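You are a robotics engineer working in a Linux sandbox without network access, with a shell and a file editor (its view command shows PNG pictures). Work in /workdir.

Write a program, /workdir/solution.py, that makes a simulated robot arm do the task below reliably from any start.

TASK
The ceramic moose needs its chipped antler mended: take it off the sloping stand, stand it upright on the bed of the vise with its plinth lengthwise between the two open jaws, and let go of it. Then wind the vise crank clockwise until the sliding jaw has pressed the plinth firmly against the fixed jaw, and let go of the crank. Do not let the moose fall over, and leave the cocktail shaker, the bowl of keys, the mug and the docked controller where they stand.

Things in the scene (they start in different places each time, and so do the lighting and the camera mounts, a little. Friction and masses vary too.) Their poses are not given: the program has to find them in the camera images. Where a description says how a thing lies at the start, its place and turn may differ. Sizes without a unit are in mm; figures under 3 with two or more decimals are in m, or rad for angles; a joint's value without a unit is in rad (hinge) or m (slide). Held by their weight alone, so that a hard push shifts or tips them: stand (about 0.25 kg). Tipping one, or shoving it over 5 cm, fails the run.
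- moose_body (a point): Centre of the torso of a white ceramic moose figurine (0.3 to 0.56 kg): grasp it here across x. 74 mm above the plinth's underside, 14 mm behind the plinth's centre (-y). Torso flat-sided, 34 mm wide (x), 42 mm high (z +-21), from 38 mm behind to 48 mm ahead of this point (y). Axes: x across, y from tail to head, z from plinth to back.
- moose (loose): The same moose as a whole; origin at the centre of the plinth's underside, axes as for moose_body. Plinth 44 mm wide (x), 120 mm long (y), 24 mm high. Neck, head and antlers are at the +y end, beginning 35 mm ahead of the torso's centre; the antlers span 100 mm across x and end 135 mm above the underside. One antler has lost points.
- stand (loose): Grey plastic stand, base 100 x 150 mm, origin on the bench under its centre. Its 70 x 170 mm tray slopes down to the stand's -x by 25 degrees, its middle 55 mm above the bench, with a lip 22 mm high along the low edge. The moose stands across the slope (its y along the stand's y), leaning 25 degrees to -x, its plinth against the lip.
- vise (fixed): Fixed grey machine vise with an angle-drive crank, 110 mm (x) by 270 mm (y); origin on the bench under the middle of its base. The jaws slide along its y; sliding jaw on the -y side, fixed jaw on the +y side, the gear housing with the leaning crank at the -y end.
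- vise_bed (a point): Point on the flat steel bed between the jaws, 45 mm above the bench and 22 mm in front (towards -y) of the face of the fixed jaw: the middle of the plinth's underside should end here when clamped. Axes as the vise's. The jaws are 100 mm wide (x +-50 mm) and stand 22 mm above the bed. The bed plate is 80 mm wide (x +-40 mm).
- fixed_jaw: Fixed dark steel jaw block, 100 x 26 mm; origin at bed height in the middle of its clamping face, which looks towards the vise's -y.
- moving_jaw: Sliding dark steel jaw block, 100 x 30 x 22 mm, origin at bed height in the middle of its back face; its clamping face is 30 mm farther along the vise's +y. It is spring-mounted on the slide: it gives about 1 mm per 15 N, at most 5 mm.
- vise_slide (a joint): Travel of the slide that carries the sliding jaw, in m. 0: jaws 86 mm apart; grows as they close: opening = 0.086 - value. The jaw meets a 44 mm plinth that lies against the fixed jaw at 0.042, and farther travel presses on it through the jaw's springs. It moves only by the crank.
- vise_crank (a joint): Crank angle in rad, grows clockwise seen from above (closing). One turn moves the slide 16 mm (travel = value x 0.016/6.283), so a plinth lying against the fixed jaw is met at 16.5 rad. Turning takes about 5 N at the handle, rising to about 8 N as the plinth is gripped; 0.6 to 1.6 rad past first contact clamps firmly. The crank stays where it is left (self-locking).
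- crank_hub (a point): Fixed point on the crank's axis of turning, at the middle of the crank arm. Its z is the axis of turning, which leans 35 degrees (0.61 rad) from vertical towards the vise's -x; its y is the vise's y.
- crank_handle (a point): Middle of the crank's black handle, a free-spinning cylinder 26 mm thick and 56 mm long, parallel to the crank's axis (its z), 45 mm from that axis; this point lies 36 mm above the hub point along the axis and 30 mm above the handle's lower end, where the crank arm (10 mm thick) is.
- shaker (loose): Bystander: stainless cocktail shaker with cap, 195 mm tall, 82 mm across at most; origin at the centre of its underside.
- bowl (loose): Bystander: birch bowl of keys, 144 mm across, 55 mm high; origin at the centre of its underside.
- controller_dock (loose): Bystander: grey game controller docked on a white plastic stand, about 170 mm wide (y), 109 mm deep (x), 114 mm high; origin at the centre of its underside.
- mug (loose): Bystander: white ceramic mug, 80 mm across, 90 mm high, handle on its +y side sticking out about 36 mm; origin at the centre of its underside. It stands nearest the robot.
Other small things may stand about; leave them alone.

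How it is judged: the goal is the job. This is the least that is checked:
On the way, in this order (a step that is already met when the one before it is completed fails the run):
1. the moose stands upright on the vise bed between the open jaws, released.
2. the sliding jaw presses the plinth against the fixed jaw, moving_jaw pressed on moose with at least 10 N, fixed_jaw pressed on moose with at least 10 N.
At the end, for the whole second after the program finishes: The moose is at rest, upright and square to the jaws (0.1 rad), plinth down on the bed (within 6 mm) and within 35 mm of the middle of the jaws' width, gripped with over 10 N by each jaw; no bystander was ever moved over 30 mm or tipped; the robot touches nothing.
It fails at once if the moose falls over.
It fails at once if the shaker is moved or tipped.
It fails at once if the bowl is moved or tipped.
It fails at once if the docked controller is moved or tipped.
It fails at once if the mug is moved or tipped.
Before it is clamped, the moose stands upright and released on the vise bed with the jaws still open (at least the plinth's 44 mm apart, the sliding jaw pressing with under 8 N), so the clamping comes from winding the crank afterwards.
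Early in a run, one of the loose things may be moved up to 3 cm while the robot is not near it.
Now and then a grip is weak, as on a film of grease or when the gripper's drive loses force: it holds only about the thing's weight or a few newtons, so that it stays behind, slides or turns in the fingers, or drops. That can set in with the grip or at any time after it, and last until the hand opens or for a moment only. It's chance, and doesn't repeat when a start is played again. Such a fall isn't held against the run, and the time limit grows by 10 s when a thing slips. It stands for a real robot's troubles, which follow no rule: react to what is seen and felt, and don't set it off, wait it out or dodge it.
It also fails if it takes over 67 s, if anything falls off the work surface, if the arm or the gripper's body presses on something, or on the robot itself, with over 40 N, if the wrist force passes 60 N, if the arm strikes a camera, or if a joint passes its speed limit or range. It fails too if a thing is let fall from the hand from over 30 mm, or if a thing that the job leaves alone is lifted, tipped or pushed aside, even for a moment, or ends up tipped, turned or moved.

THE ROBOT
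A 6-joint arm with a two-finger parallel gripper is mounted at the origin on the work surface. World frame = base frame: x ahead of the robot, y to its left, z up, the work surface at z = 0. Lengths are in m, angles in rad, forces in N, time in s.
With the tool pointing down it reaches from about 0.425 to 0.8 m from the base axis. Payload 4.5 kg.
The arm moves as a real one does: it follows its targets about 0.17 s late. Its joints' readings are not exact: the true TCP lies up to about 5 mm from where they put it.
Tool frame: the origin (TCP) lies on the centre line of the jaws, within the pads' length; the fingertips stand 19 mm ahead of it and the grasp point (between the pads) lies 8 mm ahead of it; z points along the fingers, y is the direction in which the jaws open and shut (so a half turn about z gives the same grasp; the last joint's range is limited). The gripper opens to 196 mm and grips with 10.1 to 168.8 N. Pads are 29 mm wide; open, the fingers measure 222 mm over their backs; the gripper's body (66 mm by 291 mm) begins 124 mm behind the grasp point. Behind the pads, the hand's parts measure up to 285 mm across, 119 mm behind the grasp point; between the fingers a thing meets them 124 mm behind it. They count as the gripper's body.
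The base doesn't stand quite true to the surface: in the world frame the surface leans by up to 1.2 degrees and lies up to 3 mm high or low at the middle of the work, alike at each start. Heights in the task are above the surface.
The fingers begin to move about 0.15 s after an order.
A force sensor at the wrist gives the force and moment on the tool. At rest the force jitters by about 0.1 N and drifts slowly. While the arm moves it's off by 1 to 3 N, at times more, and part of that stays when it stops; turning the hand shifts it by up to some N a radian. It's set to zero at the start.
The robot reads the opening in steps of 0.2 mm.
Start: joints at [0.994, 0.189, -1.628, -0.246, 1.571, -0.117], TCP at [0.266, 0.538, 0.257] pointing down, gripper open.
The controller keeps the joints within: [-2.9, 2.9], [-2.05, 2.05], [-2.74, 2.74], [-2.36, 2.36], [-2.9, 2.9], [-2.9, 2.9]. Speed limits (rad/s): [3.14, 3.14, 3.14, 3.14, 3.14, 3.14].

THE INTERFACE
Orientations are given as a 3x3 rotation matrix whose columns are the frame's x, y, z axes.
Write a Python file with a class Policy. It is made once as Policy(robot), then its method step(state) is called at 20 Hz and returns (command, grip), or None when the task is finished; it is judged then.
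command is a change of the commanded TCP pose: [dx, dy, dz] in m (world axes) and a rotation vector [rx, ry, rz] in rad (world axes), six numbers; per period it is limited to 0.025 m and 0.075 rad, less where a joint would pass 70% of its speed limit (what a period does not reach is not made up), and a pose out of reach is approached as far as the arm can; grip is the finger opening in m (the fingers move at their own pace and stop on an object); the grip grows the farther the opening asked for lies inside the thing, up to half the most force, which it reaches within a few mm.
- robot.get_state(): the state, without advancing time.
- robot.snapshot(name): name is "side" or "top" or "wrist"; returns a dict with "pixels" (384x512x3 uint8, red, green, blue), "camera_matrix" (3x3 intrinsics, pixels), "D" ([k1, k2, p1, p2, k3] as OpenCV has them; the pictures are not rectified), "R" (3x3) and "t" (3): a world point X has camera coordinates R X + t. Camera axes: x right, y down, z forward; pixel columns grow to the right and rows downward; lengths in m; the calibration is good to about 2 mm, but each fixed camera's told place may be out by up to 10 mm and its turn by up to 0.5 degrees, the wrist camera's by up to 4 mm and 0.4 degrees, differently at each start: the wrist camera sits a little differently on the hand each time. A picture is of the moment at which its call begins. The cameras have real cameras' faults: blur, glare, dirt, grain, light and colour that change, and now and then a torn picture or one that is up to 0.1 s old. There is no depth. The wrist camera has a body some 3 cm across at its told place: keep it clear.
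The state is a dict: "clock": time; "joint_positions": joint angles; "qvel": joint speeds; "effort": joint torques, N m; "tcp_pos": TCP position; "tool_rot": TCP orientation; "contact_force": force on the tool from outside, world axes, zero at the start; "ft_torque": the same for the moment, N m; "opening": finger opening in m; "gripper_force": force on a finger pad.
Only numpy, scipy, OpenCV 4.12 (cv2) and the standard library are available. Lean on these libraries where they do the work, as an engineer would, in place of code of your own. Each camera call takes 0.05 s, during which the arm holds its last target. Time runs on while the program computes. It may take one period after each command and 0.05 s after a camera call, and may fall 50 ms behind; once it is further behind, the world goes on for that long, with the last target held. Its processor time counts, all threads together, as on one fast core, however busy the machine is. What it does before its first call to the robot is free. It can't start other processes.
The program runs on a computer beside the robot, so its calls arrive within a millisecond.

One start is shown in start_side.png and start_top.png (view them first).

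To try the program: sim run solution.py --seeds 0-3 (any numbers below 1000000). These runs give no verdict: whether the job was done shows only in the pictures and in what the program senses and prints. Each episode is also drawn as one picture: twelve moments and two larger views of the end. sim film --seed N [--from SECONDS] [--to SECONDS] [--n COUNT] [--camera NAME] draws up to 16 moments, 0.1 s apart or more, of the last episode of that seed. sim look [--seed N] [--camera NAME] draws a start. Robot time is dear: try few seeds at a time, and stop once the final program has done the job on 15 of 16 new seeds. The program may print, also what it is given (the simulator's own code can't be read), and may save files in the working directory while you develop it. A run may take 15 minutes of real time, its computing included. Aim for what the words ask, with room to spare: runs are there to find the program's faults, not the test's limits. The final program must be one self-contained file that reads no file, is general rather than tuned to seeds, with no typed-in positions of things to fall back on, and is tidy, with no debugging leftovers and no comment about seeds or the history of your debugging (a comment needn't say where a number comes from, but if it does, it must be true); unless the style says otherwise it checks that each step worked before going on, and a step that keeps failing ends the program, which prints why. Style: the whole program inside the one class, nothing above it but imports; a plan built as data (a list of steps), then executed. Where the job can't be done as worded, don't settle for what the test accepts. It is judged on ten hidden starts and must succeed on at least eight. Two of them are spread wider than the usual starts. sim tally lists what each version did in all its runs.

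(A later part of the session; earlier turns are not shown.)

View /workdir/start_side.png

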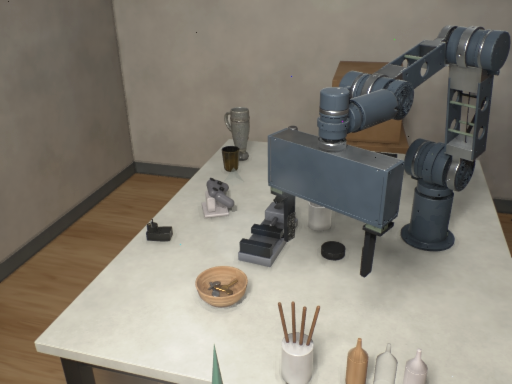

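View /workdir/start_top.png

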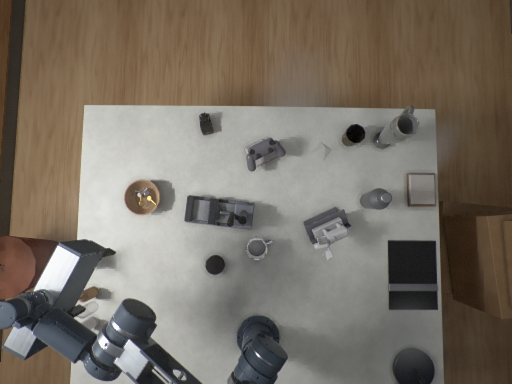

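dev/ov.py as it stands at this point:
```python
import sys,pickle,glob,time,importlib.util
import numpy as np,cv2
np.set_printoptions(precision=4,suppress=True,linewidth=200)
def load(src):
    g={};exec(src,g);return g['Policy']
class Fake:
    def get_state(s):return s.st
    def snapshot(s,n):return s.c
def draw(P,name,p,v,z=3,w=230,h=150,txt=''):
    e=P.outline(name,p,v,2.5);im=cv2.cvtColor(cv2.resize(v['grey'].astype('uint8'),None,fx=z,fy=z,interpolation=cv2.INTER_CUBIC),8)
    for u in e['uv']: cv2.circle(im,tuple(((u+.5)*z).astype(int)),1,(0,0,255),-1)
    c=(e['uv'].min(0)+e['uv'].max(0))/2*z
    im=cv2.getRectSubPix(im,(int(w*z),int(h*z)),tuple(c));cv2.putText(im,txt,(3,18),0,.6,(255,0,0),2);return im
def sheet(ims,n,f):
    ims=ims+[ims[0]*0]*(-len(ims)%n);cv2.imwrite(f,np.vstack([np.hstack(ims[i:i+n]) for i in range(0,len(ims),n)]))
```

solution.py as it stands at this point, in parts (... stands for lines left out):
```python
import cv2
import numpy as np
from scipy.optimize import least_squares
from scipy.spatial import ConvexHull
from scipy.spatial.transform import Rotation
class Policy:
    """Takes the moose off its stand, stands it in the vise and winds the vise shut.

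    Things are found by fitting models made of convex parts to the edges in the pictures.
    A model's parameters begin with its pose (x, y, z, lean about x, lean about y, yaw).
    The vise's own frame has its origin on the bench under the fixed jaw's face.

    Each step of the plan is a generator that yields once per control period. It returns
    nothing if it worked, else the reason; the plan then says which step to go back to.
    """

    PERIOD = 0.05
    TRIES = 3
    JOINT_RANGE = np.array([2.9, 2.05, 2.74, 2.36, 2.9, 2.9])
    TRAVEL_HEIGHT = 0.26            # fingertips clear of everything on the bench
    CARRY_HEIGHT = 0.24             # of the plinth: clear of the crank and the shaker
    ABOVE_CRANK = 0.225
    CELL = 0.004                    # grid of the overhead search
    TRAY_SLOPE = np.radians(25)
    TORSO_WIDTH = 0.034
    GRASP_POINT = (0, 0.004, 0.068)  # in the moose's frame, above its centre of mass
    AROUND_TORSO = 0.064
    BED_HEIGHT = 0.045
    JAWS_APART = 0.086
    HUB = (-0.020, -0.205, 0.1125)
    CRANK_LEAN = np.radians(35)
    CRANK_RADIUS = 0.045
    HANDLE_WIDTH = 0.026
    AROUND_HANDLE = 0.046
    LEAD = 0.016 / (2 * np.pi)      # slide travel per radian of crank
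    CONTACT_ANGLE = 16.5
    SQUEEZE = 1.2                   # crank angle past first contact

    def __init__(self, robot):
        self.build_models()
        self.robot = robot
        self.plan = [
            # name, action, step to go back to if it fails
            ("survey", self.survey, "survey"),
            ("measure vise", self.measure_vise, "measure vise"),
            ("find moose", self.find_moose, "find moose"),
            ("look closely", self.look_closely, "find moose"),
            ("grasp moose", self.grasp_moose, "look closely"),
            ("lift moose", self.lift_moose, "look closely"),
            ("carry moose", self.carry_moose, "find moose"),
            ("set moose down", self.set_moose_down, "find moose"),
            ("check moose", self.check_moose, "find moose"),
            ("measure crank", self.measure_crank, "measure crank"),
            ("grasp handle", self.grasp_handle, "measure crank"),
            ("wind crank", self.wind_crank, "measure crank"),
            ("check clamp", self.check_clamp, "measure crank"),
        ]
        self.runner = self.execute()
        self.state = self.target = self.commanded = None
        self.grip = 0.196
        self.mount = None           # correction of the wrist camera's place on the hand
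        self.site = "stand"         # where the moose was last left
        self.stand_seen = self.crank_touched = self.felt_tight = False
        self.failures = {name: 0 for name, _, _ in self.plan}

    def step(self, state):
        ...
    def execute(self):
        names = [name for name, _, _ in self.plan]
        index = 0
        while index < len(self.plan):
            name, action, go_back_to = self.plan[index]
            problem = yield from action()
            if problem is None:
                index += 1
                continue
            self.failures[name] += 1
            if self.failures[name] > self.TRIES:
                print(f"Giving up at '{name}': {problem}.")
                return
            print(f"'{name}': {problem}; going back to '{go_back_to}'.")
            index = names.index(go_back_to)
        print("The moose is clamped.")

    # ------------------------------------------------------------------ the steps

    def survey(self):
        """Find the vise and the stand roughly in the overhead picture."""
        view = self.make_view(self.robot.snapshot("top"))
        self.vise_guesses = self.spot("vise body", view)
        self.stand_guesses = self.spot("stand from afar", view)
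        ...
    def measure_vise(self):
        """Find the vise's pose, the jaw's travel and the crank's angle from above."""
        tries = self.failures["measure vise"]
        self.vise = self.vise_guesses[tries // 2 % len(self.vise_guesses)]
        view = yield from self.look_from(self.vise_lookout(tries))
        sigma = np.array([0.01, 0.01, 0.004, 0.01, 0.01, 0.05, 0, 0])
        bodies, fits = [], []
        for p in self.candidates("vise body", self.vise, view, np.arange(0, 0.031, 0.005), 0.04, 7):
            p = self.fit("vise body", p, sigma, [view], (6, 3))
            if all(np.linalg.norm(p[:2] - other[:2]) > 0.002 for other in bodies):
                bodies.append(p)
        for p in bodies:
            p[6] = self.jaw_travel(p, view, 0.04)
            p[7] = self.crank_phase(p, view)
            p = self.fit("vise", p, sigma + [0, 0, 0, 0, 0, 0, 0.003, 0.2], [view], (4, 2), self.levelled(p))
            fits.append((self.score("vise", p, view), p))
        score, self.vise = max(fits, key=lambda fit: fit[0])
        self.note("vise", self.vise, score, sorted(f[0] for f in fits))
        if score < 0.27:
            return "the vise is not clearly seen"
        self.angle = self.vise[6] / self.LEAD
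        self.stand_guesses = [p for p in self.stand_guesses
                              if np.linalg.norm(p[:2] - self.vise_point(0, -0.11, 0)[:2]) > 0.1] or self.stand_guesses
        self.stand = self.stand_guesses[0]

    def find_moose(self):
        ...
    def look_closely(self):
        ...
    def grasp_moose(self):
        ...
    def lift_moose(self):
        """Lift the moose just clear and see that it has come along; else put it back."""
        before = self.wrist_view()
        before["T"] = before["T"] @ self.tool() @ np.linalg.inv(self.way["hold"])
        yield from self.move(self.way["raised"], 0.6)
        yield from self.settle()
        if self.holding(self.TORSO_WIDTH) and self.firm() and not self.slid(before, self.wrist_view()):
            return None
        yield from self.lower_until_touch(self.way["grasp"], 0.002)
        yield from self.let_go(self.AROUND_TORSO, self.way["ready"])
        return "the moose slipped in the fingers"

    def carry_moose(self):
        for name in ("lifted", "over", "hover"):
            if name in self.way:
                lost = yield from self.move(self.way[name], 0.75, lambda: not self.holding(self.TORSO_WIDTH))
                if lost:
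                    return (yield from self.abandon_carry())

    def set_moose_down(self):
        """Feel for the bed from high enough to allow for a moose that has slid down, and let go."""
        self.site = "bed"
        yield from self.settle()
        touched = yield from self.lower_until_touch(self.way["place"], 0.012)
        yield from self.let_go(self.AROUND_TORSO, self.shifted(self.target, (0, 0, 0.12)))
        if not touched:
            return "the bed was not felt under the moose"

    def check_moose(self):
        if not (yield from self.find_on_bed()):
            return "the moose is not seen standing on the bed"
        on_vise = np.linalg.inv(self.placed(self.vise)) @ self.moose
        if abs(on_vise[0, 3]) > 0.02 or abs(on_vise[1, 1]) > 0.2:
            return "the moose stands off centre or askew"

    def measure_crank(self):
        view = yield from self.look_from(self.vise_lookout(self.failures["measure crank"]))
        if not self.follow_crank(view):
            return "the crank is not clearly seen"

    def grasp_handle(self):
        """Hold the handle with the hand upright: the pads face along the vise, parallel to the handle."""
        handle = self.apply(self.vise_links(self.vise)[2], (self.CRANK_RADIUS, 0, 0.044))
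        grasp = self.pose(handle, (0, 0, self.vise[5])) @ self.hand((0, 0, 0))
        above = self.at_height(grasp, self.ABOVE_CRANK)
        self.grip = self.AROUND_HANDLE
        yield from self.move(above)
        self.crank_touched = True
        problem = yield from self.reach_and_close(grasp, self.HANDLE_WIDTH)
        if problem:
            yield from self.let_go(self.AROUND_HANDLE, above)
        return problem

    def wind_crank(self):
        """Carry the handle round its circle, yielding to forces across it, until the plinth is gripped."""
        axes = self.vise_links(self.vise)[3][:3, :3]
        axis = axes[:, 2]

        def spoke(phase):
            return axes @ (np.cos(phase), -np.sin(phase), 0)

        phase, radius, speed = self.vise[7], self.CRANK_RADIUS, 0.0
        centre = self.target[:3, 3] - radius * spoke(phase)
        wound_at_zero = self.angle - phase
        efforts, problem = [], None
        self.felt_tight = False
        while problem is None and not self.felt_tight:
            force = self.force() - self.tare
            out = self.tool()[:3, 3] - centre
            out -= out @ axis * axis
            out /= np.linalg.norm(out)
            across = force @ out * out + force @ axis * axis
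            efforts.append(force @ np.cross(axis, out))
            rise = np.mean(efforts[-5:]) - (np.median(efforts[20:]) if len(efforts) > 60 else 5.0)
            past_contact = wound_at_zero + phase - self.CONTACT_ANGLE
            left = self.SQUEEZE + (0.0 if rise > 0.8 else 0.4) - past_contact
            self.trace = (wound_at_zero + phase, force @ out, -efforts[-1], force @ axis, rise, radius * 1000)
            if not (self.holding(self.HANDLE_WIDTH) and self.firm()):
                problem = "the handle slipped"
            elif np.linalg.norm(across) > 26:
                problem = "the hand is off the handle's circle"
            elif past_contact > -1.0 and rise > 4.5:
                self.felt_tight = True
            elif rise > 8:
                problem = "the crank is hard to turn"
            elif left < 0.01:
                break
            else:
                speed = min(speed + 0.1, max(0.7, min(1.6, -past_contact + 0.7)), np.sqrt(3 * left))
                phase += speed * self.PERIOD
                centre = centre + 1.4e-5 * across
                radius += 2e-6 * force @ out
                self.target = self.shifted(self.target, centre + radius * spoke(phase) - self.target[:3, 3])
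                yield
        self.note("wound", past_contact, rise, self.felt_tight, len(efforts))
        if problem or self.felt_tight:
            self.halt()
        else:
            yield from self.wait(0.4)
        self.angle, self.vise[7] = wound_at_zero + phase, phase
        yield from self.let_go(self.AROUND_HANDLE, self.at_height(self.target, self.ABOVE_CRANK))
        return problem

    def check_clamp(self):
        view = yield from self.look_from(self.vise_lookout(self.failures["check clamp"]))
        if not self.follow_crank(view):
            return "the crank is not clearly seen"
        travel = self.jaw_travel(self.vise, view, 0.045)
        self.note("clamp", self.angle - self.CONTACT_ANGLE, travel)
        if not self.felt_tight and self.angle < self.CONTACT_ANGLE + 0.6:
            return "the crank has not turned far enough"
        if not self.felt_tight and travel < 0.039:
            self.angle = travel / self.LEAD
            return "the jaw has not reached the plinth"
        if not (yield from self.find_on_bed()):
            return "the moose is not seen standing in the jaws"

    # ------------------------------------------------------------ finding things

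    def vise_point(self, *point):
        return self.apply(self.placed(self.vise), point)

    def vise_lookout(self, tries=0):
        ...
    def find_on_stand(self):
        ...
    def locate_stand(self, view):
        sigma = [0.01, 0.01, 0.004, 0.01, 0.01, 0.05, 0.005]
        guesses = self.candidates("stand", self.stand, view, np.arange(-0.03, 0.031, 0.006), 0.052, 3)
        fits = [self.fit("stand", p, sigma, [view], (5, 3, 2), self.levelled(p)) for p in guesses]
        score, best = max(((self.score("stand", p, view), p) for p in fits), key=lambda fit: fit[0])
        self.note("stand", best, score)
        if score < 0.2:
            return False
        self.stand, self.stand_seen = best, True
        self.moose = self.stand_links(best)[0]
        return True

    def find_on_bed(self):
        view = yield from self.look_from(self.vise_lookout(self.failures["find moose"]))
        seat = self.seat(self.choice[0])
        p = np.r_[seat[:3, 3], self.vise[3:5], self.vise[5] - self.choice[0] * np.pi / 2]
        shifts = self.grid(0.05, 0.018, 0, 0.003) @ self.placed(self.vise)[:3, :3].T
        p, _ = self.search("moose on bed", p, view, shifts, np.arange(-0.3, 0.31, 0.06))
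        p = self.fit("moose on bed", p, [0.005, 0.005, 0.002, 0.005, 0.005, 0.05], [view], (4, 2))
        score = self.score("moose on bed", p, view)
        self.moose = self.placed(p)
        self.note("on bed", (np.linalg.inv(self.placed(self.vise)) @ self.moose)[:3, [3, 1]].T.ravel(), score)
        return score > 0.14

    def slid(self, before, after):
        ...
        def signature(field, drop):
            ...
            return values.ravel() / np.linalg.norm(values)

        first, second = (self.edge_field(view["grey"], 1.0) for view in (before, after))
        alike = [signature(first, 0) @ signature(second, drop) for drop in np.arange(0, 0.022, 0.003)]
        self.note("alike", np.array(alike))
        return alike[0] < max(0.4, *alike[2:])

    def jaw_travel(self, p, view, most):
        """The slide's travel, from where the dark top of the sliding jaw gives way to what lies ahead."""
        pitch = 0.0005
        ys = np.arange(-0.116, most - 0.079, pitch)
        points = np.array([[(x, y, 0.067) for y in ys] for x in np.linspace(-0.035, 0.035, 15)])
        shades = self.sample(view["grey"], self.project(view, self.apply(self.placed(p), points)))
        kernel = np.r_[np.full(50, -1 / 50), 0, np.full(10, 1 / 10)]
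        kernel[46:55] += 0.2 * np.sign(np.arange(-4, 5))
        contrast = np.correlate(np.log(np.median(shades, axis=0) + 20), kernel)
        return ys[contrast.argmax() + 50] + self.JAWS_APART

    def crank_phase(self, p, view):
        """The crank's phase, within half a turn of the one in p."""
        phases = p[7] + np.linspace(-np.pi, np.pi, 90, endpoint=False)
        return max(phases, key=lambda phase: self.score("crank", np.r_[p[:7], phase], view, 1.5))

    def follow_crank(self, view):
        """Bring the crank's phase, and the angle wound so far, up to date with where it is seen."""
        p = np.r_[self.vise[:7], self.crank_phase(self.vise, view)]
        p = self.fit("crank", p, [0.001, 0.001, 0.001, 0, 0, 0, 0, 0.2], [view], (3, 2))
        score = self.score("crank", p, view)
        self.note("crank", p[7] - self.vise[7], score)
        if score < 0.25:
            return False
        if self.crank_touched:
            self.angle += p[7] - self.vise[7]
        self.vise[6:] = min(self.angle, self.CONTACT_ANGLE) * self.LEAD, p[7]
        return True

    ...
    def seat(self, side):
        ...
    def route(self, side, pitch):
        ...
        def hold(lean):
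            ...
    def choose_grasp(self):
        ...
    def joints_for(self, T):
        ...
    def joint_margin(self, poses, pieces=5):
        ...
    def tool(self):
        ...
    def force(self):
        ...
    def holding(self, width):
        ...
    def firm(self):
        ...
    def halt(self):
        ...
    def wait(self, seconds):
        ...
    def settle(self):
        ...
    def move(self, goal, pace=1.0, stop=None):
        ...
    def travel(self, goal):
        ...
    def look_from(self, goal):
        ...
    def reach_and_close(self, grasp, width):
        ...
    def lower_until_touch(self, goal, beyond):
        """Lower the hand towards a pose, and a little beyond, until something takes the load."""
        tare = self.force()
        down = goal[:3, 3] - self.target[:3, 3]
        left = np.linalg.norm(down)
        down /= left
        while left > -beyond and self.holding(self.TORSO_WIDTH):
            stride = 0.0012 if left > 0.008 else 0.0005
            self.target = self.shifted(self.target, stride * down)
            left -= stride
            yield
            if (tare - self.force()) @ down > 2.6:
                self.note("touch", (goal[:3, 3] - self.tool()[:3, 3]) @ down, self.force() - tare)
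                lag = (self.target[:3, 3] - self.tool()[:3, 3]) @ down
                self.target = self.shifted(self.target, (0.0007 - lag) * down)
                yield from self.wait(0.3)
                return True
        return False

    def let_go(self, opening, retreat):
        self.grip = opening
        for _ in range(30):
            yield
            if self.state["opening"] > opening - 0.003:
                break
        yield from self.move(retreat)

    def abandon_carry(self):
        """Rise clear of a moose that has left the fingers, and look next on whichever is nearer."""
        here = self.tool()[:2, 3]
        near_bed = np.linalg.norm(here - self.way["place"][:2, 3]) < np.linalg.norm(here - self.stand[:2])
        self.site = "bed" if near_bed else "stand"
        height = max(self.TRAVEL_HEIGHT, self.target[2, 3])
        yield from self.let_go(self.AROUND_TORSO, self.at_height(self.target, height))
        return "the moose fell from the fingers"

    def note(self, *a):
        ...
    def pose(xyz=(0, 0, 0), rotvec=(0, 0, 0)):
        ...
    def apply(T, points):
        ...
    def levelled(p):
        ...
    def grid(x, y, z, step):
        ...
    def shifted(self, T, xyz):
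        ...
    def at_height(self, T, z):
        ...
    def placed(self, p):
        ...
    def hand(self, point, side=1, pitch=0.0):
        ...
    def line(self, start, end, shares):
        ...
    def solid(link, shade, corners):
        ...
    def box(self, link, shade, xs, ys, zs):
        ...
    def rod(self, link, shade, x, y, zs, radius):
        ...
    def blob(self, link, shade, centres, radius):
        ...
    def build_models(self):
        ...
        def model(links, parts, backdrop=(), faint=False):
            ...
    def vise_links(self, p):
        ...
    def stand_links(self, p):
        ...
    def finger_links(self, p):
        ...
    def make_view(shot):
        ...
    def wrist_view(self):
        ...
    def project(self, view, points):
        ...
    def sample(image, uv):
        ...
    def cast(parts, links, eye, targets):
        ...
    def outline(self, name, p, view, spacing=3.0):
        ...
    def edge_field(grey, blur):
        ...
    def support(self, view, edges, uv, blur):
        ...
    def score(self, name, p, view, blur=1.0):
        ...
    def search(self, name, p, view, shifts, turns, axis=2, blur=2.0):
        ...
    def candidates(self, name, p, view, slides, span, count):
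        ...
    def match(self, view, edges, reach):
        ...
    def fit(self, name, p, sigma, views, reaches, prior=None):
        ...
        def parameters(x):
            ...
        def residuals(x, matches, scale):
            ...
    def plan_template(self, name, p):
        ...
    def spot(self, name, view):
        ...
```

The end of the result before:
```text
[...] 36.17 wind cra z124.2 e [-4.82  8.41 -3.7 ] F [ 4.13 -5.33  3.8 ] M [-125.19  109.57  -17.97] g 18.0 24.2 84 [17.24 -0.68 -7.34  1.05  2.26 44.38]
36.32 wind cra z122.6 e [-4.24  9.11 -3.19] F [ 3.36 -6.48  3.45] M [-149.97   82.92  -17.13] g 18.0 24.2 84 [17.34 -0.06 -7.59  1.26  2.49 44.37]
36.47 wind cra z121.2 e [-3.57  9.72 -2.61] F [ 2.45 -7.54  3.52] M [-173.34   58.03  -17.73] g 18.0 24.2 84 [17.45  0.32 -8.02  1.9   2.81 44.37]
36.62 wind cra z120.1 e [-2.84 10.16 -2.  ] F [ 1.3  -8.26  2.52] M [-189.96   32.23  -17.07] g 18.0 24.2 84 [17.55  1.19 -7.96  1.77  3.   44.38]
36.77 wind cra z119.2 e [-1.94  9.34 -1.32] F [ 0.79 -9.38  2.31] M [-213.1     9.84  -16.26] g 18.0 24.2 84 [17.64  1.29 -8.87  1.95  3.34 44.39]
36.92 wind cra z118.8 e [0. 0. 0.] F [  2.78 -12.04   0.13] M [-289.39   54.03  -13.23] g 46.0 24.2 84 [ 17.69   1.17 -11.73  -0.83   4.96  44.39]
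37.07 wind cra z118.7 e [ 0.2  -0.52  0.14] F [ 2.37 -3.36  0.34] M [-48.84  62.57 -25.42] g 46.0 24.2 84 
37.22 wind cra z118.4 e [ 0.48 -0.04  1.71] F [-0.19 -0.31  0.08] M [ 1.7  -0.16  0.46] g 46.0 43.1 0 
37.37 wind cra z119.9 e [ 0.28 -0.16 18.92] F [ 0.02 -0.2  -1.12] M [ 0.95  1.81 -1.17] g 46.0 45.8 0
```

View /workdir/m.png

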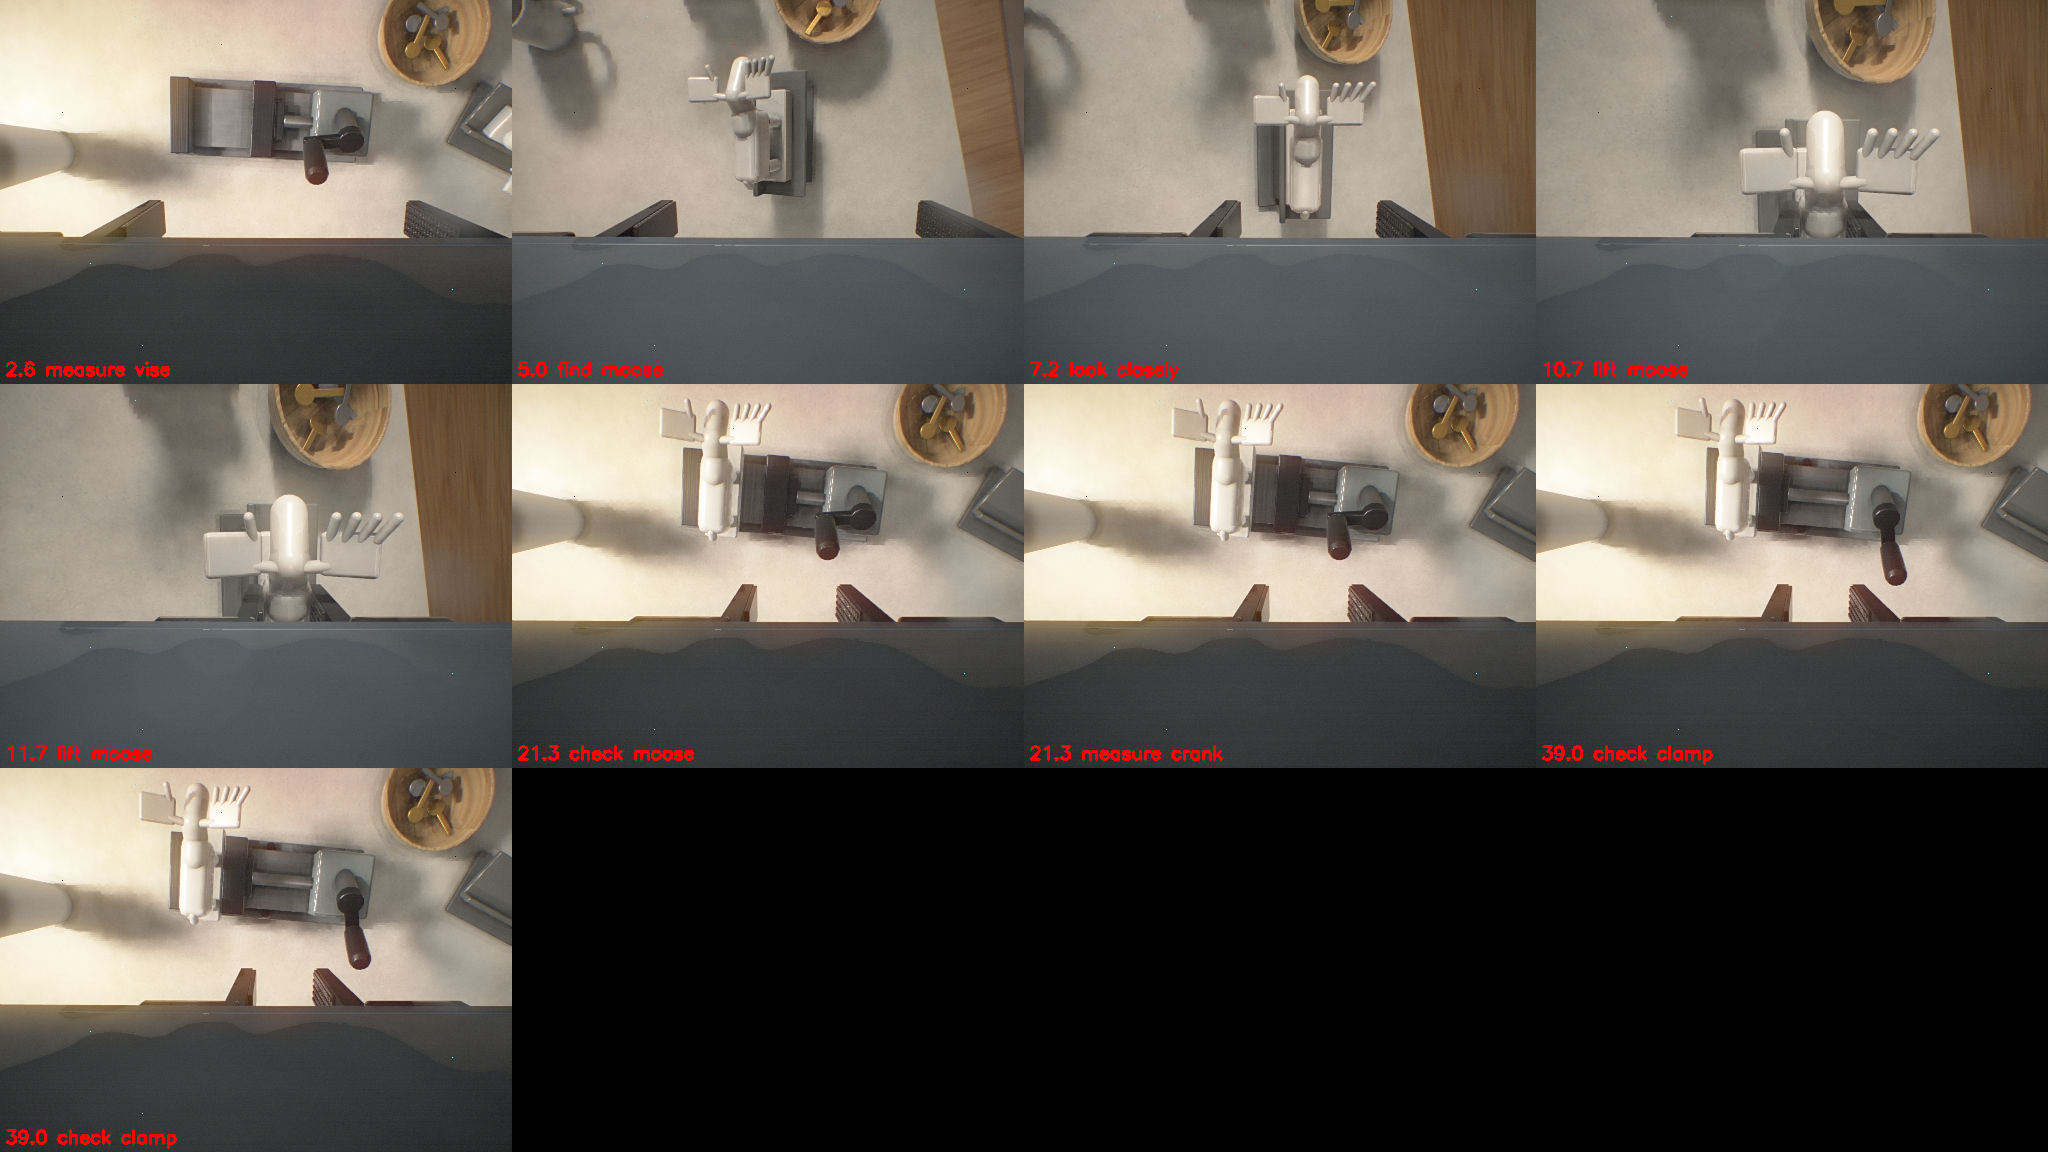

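```bash
cd /workdir; python3 - <<'E'
exec(open('dev/ed.py').read())
rep("past_contact > -1.0 and rise > 4.5","past_contact > -1.0 and rise > 3.5")
rep('''("set moose down", self.set_moose_down, "find moose")''','''("set moose down", self.set_moose_down, "check moose")''')
rep("# name, action, step to go back to if it fails","# name, action, step to go on from if it fails")
rep("name, action, go_back_to =","name, action, fallback =")
rep("""going back to '{go_back_to}'.")
            index = names.index(go_back_to)""","""going on from '{fallback}'.")
            index = names.index(fallback)""")
rep("the plan then says which step to go back to.","the plan then says which step to go on from.")
rep("if score < 0.27:","if score < (0.27 if tries else 0.36):")
rep('''        return score > 0.14''','''        where_expected = np.linalg.norm(p[:2] - seat[:2, 3]) < 0.008 and self.moose[:3, 1] @ seat[:3, 1] > 0.995
        return score > (0.1 if where_expected else 0.16)''')
between('''        yield from self.lower_until_touch(self.way["grasp"]''','    def set_moose_down','''        return (yield from self.put_back())

    def carry_moose(self):
        def lost():
            return not self.holding(self.TORSO_WIDTH)

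        if "lifted" in self.way:
            if (yield from self.move(self.way["lifted"], 0.75, lambda: lost() or not self.firm())) and not lost():
                return (yield from self.put_back())
        for name in ("over", "hover"):
            if name in self.way and (lost() or (yield from self.move(self.way[name], 0.75, lost))):
                return (yield from self.abandon_carry())

''')
rep('''    def abandon_carry(self):''','''    def put_back(self):
        """Return a moose that is not held well to where it was taken from."""
        grasp = self.way["grasp"]
        if self.target[2, 3] > grasp[2, 3] + 0.045:
            yield from self.move(self.shifted(grasp, (0, 0, 0.045)), 0.75)
            yield from self.settle()
        yield from self.lower_until_touch(grasp, 0.003)
        yield from self.let_go(self.AROUND_TORSO, self.way["ready"])
        return "the grip on the moose did not hold"

    def abandon_carry(self):''')
between('''            if (tare - self.force()) @ down > 2.6:''','''        return False

    def let_go''','''            if (tare - self.force()) @ down > 2.6:
                back = max(0.0, (self.target[:3, 3] - self.tool()[:3, 3]) @ down - 0.001)
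                self.target = self.shifted(self.target, -back * down)
                left += back
                yield from self.wait(0.3)
                self.note("touch", left, self.force() - tare)
                if (tare - self.force()) @ down > (2.0 if left < 0.01 else 4.0):
                    return True
''')
rep('''until something takes the load."""''','''until something takes the load.

        A touch must last to count, and an early one must be firmer."""''')
rep('''            yield from self.settle()
        return self.wrist_view()''','''            yield from self.settle()
            if np.linalg.norm(self.tool()[:3, 3] - self.target[:3, 3]) > 0.003:
                self.commanded = self.tool()    # the controller has dropped part of a command
        return self.wrist_view()''')
save()
E
cat > dev/inj.py <<'E'


Logged=Policy
class Policy(Logged):
    def step(s,st):
        st=dict(st); ph=s.phase; n=s.__dict__.setdefault('n',{}); n[ph]=n.get(ph,0)+1; over=None
        first=lambda name: ph==name and not s.failures[name]
        if 'stay' in MODE and first('lift moose') and s.grip<.03:
            over=.0345; st['opening']=.0337; st['gripper_force']=84.
        if 'fade' in MODE and first('carry moose') and n[ph]>10 and s.grip<.03:
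            over=.0339
        if 'slide' in MODE and ph=='carry moose' and 70<=n[ph]<70+K:
            over=.0345
        if 'slide' in MODE and ph=='carry moose' and 70<=n[ph]<80: print(st['opening'],st['gripper_force'],st['contact_force'])
        if 'off' in MODE and ph=='grasp moose' and s.site=='stand':
            s.way0=getattr(s,'way0',None)
            if hasattr(s,'way') and s.way0 is None:
                s.way0=1; d=s.placed(s.vise)[:3,0]*.026
                for k in('hover','place'): s.way[k]=s.shifted(s.way[k],d)
        if 'handle' in MODE and first('wind crank') and n[ph]>60 and s.grip<.03:
            over=.027
            if st['opening']>.022: st['opening']=.0242; st['gripper_force']=84.
        c=super().step(st)
        return c if c is None or over is None else (c[0],over)
E
t(){ (cat solution.py dev/log.py dev/inj.py; echo "MODE='$1';K=$3") > dev/run.py; sim run dev/run.py --seeds $2 | grep -vE "choice| stand \["; }
t "stay handle" 116 0; t "fade off" 119 0
```

```text
seed 116: ran (44.57 s, 1.82 s of it while the program computed)
  peaks (forces smoothed over 0.04 s; joint_speed as a share of its limit): {'wrist_N': 14.92, 'joint_speed': 0.56}
  printed:
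    2.2 vise [ 0.5648  0.3619 -0.0023  0.0063 -0.0025  0.3213  0.0219 -0.5325] 0.491
    10.2 closed 0.0337 84.3332 [ 0.6028  0.3634 -0.0638]
    11.1 alike [0.1942 0.2733 0.3584 0.458  0.5787 0.6813 0.731  0.6876]
    11.8 touch 0.0166 [0.7084 0.2236 1.9752]
    12.2 touch 0.0154 [0.9297 0.141  2.1541]
    12.9 touch 0.0083 [2.3248 0.2362 3.1238]
    'lift moose': the grip on the moose did not hold; going on from 'look closely'.
    18.4 closed 0.0337 82.8948 [-1.5237  0.3616  0.7742]
    19.3 alike [0.9281 0.8339 0.6435 0.4693 0.362  0.3238 0.2883 0.2591]
    27.4 touch 0.0017 [ 1.9801 -0.8167 10.2965]
    29.7 on bed [ 0.0016 -0.0288  0.0442  1.     -0.001   0.0002] 0.3151
    29.7 crank -0.006 0.5288
    32.7 closed 0.0243 84.3379 [-0.6659  0.4449  0.3568]
    40.6 wound 1.5955 -0.1791 False 160
    43.1 crank 1.5658 0.5013
    43.1 clamp 3.1613 0.0455
    43.1 on bed [ 0.0016 -0.0293  0.0444  1.     -0.0042  0.0003] 0.2741
    The moose is clamped.
    saved 01e437fe
seed 116 drawn, picture: /workdir/pics/film_41_116.png
1 run
seed 119: ran (51.93 s, 2.17 s of it while the program computed)
  peaks (forces smoothed over 0.04 s; joint_speed as a share of its limit): {'wrist_N': 12.36, 'joint_speed': 0.56}
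  printed:
    2.5 vise [ 0.6401  0.2381 -0.0027  0.0078  0.0059 -0.2432  0.0155 -3.1249] 0.5729
    10.7 closed 0.0337 84.3071 [-0.3936  0.4289  2.4102]
    11.6 alike [0.9361 0.8363 0.624  0.4425 0.3489 0.3246 0.3266 0.3089]
    16.5 touch 0.0008 [-1.8266  0.1946  9.456 ]
    'carry moose': the grip on the moose did not hold; going on from 'find moose'.
    24.6 closed 0.0337 84.3448 [-0.2027  0.4229  4.2517]
    25.6 alike [0.934  0.8505 0.6422 0.4599 0.3696 0.3434 0.3409 0.3148]
    33.5 touch 0.0035 [ 0.498  -0.49    9.5049]
    35.8 on bed [-0.0012 -0.0295  0.0446  1.     -0.0019  0.0001] 0.3367
    35.8 crank 0.0105 0.6456
    39.0 closed 0.0242 84.3213 [ 0.7944  0.281  -0.4899]
    48.0 wound 1.1951 2.1239 False 180
    50.5 crank -0.0618 0.6325
    50.5 clamp 1.1332 0.042
    50.5 on bed [-0.0002 -0.0222  0.0445  1.     -0.0085  0.0005] 0.2865
    The moose is clamped.
    saved 025a5ce5
seed 119 drawn, picture: /workdir/pics/film_42_119.png
1 run
```

```bash
cd /workdir; cat > dev/t10.py <<'E'
import sys;sys.path.insert(0,'dev')
from ov import *
Pol=load(open('solution.py').read());ims=[]
def screw(P,p,v):
    ys=np.arange(-0.145,-0.070,.0005)
    pts=np.array([[(x,y,.064) for y in ys] for x in np.linspace(-.007,.007,9)])
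    pr=np.log(P.sample(v['grey'],P.project(v,P.apply(P.placed(p),pts))).mean(0)+20)
    k=np.r_[np.full(8,1/8),0,np.full(20,-1/20)];k[5:12]-=.2*np.sign(np.arange(-3,4))
    c=np.correlate(pr,k);i=c.argmax();c2=c.copy();c2[max(0,i-10):i+10]=0
    return '%5.1f(%.1f/%.1f)'%(1000*(ys[i+8]+.129),c[i],c2.max())
for f in sorted(glob.glob('data/s_*')):
    d=pickle.load(open(f,'rb'));r=Fake();P=Pol(r);P.mount=d['mount'];o=f[7:-4];p=d['vise']
    for ph in('measure vise','measure crank','check clamp'):
        P.state,r.c=[s for s in d['shots'] if s[3]==ph][0][1:3];v=P.wrist_view();o+=' | %.1f '%(1000*P.jaw_travel(p,v,.045))+screw(P,p,v)
        pts=np.array([[(x,y,.064) for y in np.arange(-.17,-.02,.0005)] for x in np.arange(-.03,.03,.0005)])
        ims.append(P.sample(v['grey'],P.project(v,P.apply(P.placed(p),pts))).astype('uint8'))
    T=[l[4] for l in d['log'] if l[4]];print(o,'rise %.1f'%T[-1][4])
sheet(ims,6,'m.png')
E
python3 dev/t10.py
```

View /workdir/m.png

```text
00318b9c | 7.5   8.5(0.9/0.3) | 39.0   8.5(0.9/0.3) | 44.0  45.5(0.8/0.2) rise 3.3
0081e6e4 | 18.0  17.5(1.0/0.3) | 37.0  17.5(1.0/0.3) | 43.5  44.5(1.0/0.2) rise 2.1
00a88e18 | 13.0  11.5(0.7/0.2) | 44.0  11.5(0.7/0.2) | 43.0  43.5(0.9/0.3) rise 1.2
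00b75acd | 12.0  11.0(0.7/0.2) | 32.5  11.5(0.5/0.2) | 44.5  43.5(0.5/0.2) rise 1.6
01024ee4 | -1.5  -1.0(1.1/0.3) | 37.0  -0.5(1.2/0.4) | 43.5  45.0(1.1/0.3) rise 3.1
0117ea1c | 18.0  17.0(0.8/0.3) | 38.0  17.5(0.9/0.3) | 43.5  44.0(0.9/0.2) rise 2.3
01603897 | 1.5   1.5(0.8/0.2) | 35.5   1.5(0.8/0.3) | 42.5  44.5(0.9/0.3) rise 2.3
016d4775 | 21.5  20.5(1.1/0.3) | 33.0  20.5(0.9/0.3) | 43.5  44.0(0.9/0.3) rise 1.9
0170a6f0 | 14.5  13.5(0.8/0.3) | 33.0  13.5(1.0/0.3) | 43.0  43.5(0.8/0.3) rise 1.6
01c28bcb | 19.5  19.5(1.0/0.2) | 38.0  19.5(0.9/0.4) | 44.0  45.0(0.9/0.2) rise 2.3
01e437fe | 22.0  20.0(0.7/0.3) | 45.5  20.0(0.8/0.3) | 45.5  32.5(0.7/0.3) rise -0.2
021cd5a2 | 0.5   2.5(0.9/0.2) | 36.5   2.0(0.8/0.3) | 44.0  46.0(0.8/0.2) rise 5.0
025a5ce5 | 15.5  14.0(0.9/0.3) | 32.5  14.0(1.0/0.3) | 42.0  43.5(1.0/0.3) rise 2.1
02f36d0d | 8.5   9.0(0.6/0.2) | 36.5   9.0(0.6/0.2) | 44.0  45.5(0.5/0.1) rise 3.2
ff807e6d | 13.0  11.5(0.9/0.3) | 31.0  11.5(0.9/0.2) | 41.5  43.0(1.1/0.3) rise 1.5
ffd6b439 | 3.0   2.5(0.9/0.3) | 37.5   2.0(0.9/0.3) | 42.5  43.5(1.0/0.2) rise 2.2
```

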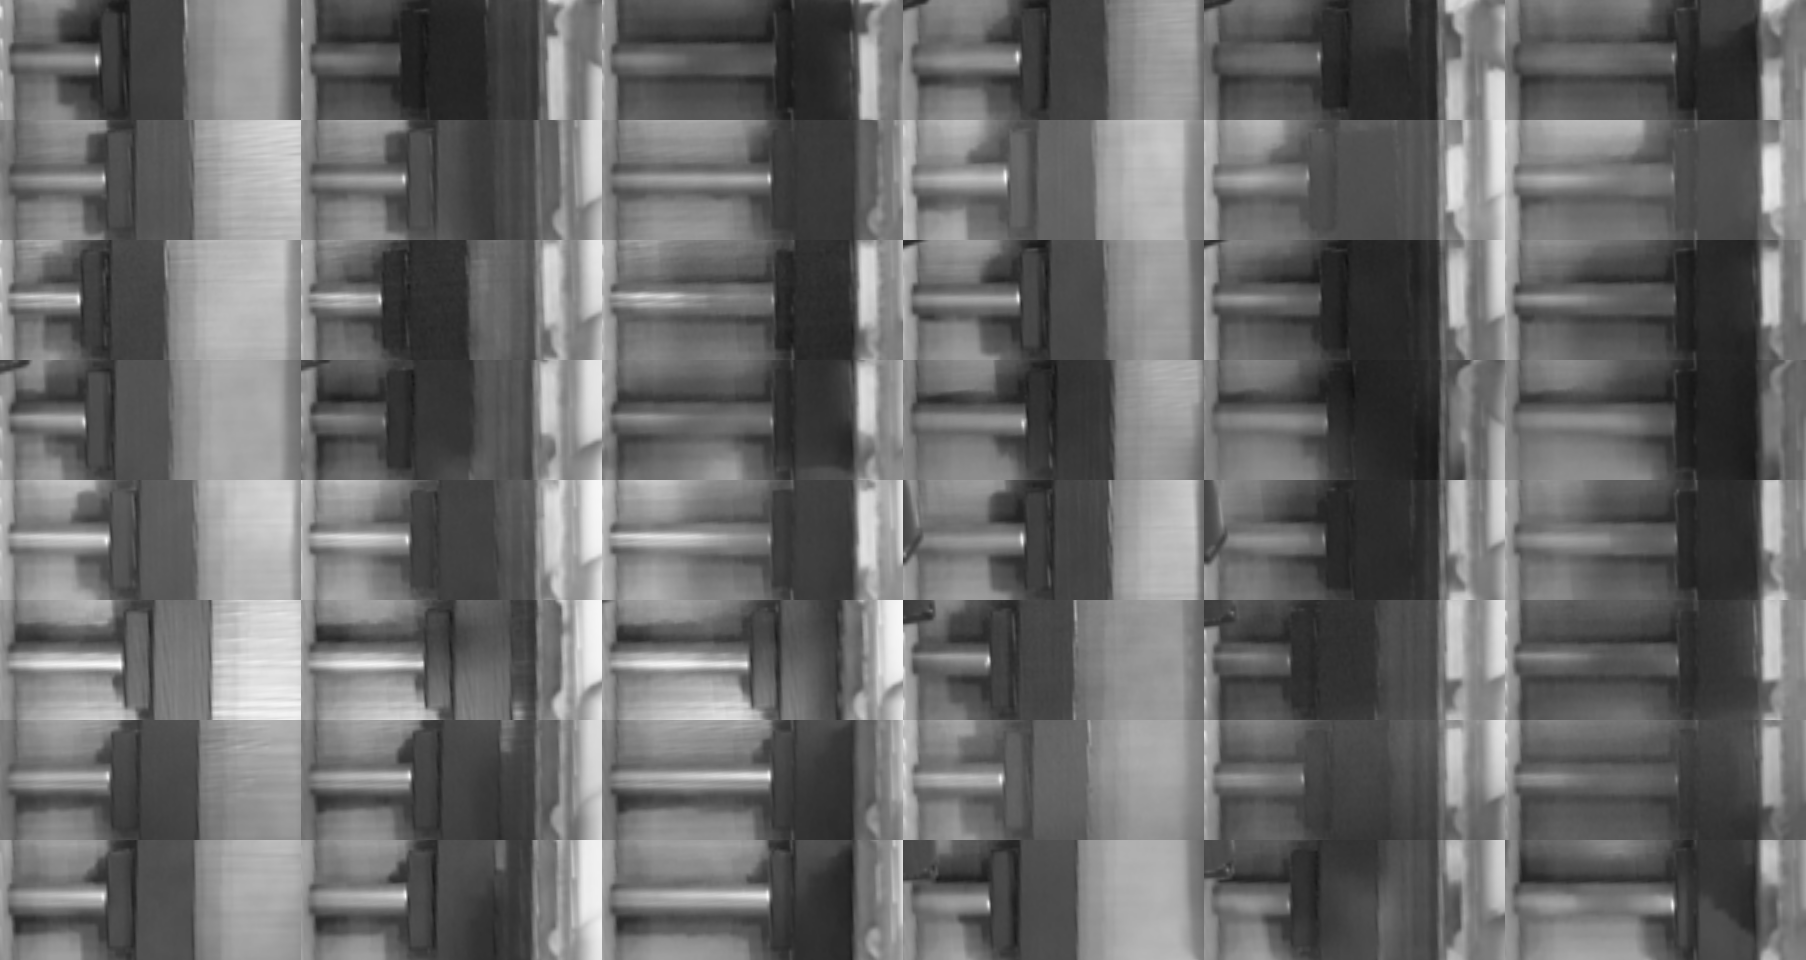

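```bash
cd /workdir; python3 - <<'E'
exec(open('dev/ed.py').read())
between("    def jaw_travel","    def crank_phase",'''    def slide_travel(self, p, view):
        """The slide's travel, from where the bright screw ends in its dark block; and whether that is clear."""
        travels = np.arange(-0.008, 0.058, 0.0005)
        points = np.array([[(x, y, 0.064) for y in travels + self.SCREW_END] for x in np.linspace(-0.007, 0.007, 9)])
        shades = self.sample(view["grey"], self.project(view, self.apply(self.placed(p), points)))
        kernel = np.r_[np.full(8, 1 / 8), 0, np.full(16, -1 / 16)]
        kernel[5:12] -= 0.2 * np.sign(np.arange(-3, 4))
        contrast = np.correlate(np.log(shades.mean(0) + 20), kernel)
        best = contrast.argmax()
        rival = contrast[abs(np.arange(len(contrast)) - best) > 10].max()
        return travels[best + 8], contrast[best] > 1.3 * rival

''')
rep("p[6] = self.jaw_travel(p, view, 0.04)","p[6] = self.slide_travel(p, view)[0]")
rep("[0, 0, 0, 0, 0, 0, 0.003, 0.2]","[0, 0, 0, 0, 0, 0, 0.001, 0.2]")
rep("        self.angle = self.vise[6] / self.LEAD\n","")
between("    def follow_crank","    # ---------------------------------------------------------",'''    def read_crank(self, view):
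        """Measure the crank's phase and the angle it has been wound through. False if either is unclear."""
        p = np.r_[self.vise[:7], self.crank_phase(self.vise, view)]
        p = self.fit("crank", p, [0.001, 0.001, 0.001, 0, 0, 0, 0, 0.2], [view], (3, 2))
        travel, clear = self.slide_travel(self.vise, view)
        self.note("crank", p[7] - self.vise[7], self.score("crank", p, view), travel, clear)
        if self.score("crank", p, view) < 0.25 or not clear:
            return False
        self.angle = travel / self.LEAD
        self.vise[6:] = min(self.angle, self.CONTACT_ANGLE) * self.LEAD, p[7]
        return True

''')
s=s.replace("self.follow_crank(","self.read_crank(")
rep("self.stand_seen = self.crank_touched = self.felt_tight","self.stand_seen = self.felt_tight")
rep("        self.crank_touched = True\n","")
between("        travel = self.jaw_travel(self.vise","        if not (yield from self.find_on_bed()):\n            return \"the moose is not seen standing in",'''        if self.angle < self.CONTACT_ANGLE + (0.2 if self.felt_tight else 0.6):
            return "the jaw does not press on the plinth firmly"
''')
rep("    HUB = (","    SCREW_END = -0.129              # y at which the screw enters the slide, at no travel\n    HUB = (")
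rep("SQUEEZE = 1.2  ","SQUEEZE = 1.15 ")
rep('''            if not (self.holding(self.HANDLE_WIDTH) and self.firm()):
''','''            idle = len(efforts) > 20 and np.mean(efforts[-8:]) < 1.5
            if idle or not (self.holding(self.HANDLE_WIDTH) and self.firm()):
''')
rep("        self.angle, self.vise[7] = wound_at_zero + phase, phase\n","")
save()
E
t(){ (cat solution.py dev/log.py dev/inj.py; echo "MODE='$1';K=$3") > dev/run.py; sim run dev/run.py --seeds $2 | grep -vE "choice| stand \["; }
t "off handle" 116 0; t "slide" 119 1
```

```text
seed 116: ran (52.82 s, 1.42 s of it while the program computed)
  peaks (forces smoothed over 0.04 s; joint_speed as a share of its limit): {'wrist_N': 14.38, 'joint_speed': 0.56}
  printed:
    2.2 vise [ 0.5648  0.362  -0.0024  0.0041 -0.003   0.3211  0.0208 -0.524 ] 0.4838
    10.2 closed 0.0337 84.3348 [ 0.9627  0.2761 -0.2225]
    11.1 alike [0.9386 0.8503 0.7116 0.5895 0.503  0.4471 0.3937 0.342 ]
    19.2 touch 0.0014 [ 0.6394 -0.4003  9.6162]
    21.5 on bed [ 0.0244 -0.0286  0.045   1.     -0.0089 -0.001 ] 0.3759
    'check moose': the moose stands off centre or askew; going on from 'find moose'.
    21.5 on bed [ 0.0245 -0.0286  0.045   1.     -0.0098 -0.0009] 0.3742
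    21.5 on bed [ 0.0244 -0.0287  0.045   1.     -0.0097 -0.001 ] 0.3736
    25.1 closed 0.0337 84.352 [-0.5142 -0.8779  1.9403]
    26.0 alike [0.9476 0.7937 0.5495 0.3682 0.2926 0.268  0.2398 0.1798]
    30.0 touch -0.0004 [-0.1577 -0.3108  7.555 ]
    32.2 on bed [ 0.0007 -0.0285  0.0441  1.     -0.0017  0.0004] 0.3057
    32.2 crank -0.0089 0.5242 0.02 True
    35.2 closed 0.0243 84.3422 [ 0.4715 -0.1327 -0.2039]
    39.1 wound -3.006 -4.274 False 79
    'wind crank': the handle slipped; going on from 'measure crank'.
    41.1 crank -1.5183 0.5063 0.032 True
    44.1 closed 0.0242 84.3488 [ 2.0652 -0.6117 -0.9426]
    48.9 wound 1.1482 3.4415 False 98
    51.4 crank -1.4507 0.5765 0.0445 True
    51.4 on bed [ 0.0008 -0.0236  0.0442  1.     -0.0007  0.0004] 0.2767
    The moose is clamped.
    saved 01e437fe
seed 116 drawn, picture: /workdir/pics/film_43_116.png
1 run
seed 119: ran (37.71 s, 1.36 s of it while the program computed)
  peaks (forces smoothed over 0.04 s; joint_speed as a share of its limit): {'wrist_N': 13.13, 'joint_speed': 0.56}
  printed:
    2.5 vise [ 0.6402  0.2382 -0.0027  0.0055  0.0063 -0.2434  0.0147 -3.1307] 0.5709
    10.7 closed 0.0337 84.3451 [-0.6727  0.4784  2.1954]
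    11.6 alike [0.9343 0.8419 0.6352 0.4544 0.3671 0.3418 0.3422 0.3217]
    0.033651999999999994 84.36360597610474 [-1.0345 -0.3574 -3.5808]
    0.033651999999999994 84.36392784118652 [-1.0403  0.0282 -4.0514]
    0.033651999999999994 84.36374545097351 [-0.6041  0.7196 -4.2276]
    0.033651999999999994 84.36401724815369 [-0.57    0.3773 -3.3491]
    0.034189 0.1604816783219576 [-0.2573 -0.1636 -0.5669]
    0.033651999999999994 84.39883589744568 [ 0.2047  0.5154 -3.356 ]
    0.033651999999999994 84.39910769462585 [-0.1594  0.6384 -3.1312]
    0.033651999999999994 84.39965486526489 [-0.271   0.3375 -2.7991]
    0.033651999999999994 84.39969062805176 [-0.3404  0.0919 -2.406 ]
    0.033651999999999994 84.40009474754333 [-1.0295 -0.6319 -4.0705]
    19.2 touch 0.0083 [-0.5174 -0.5045  9.3661]
    21.4 on bed [ 0.0001 -0.0288  0.0444  1.     -0.0014  0.0005] 0.3007
    21.4 crank 0.0129 0.6496 0.014 True
    24.6 closed 0.0242 84.3197 [-0.1216 -0.3628  0.2456]
    33.9 wound 1.1456 3.2841 False 186
    36.3 crank -0.5054 0.6115 0.0445 True
    36.3 on bed [ 0.     -0.0226  0.0445  1.     -0.0083  0.0004] 0.2885
    The moose is clamped.
    saved 025a5ce5
seed 119 drawn, picture: /workdir/pics/film_44_119.png
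1 run
```

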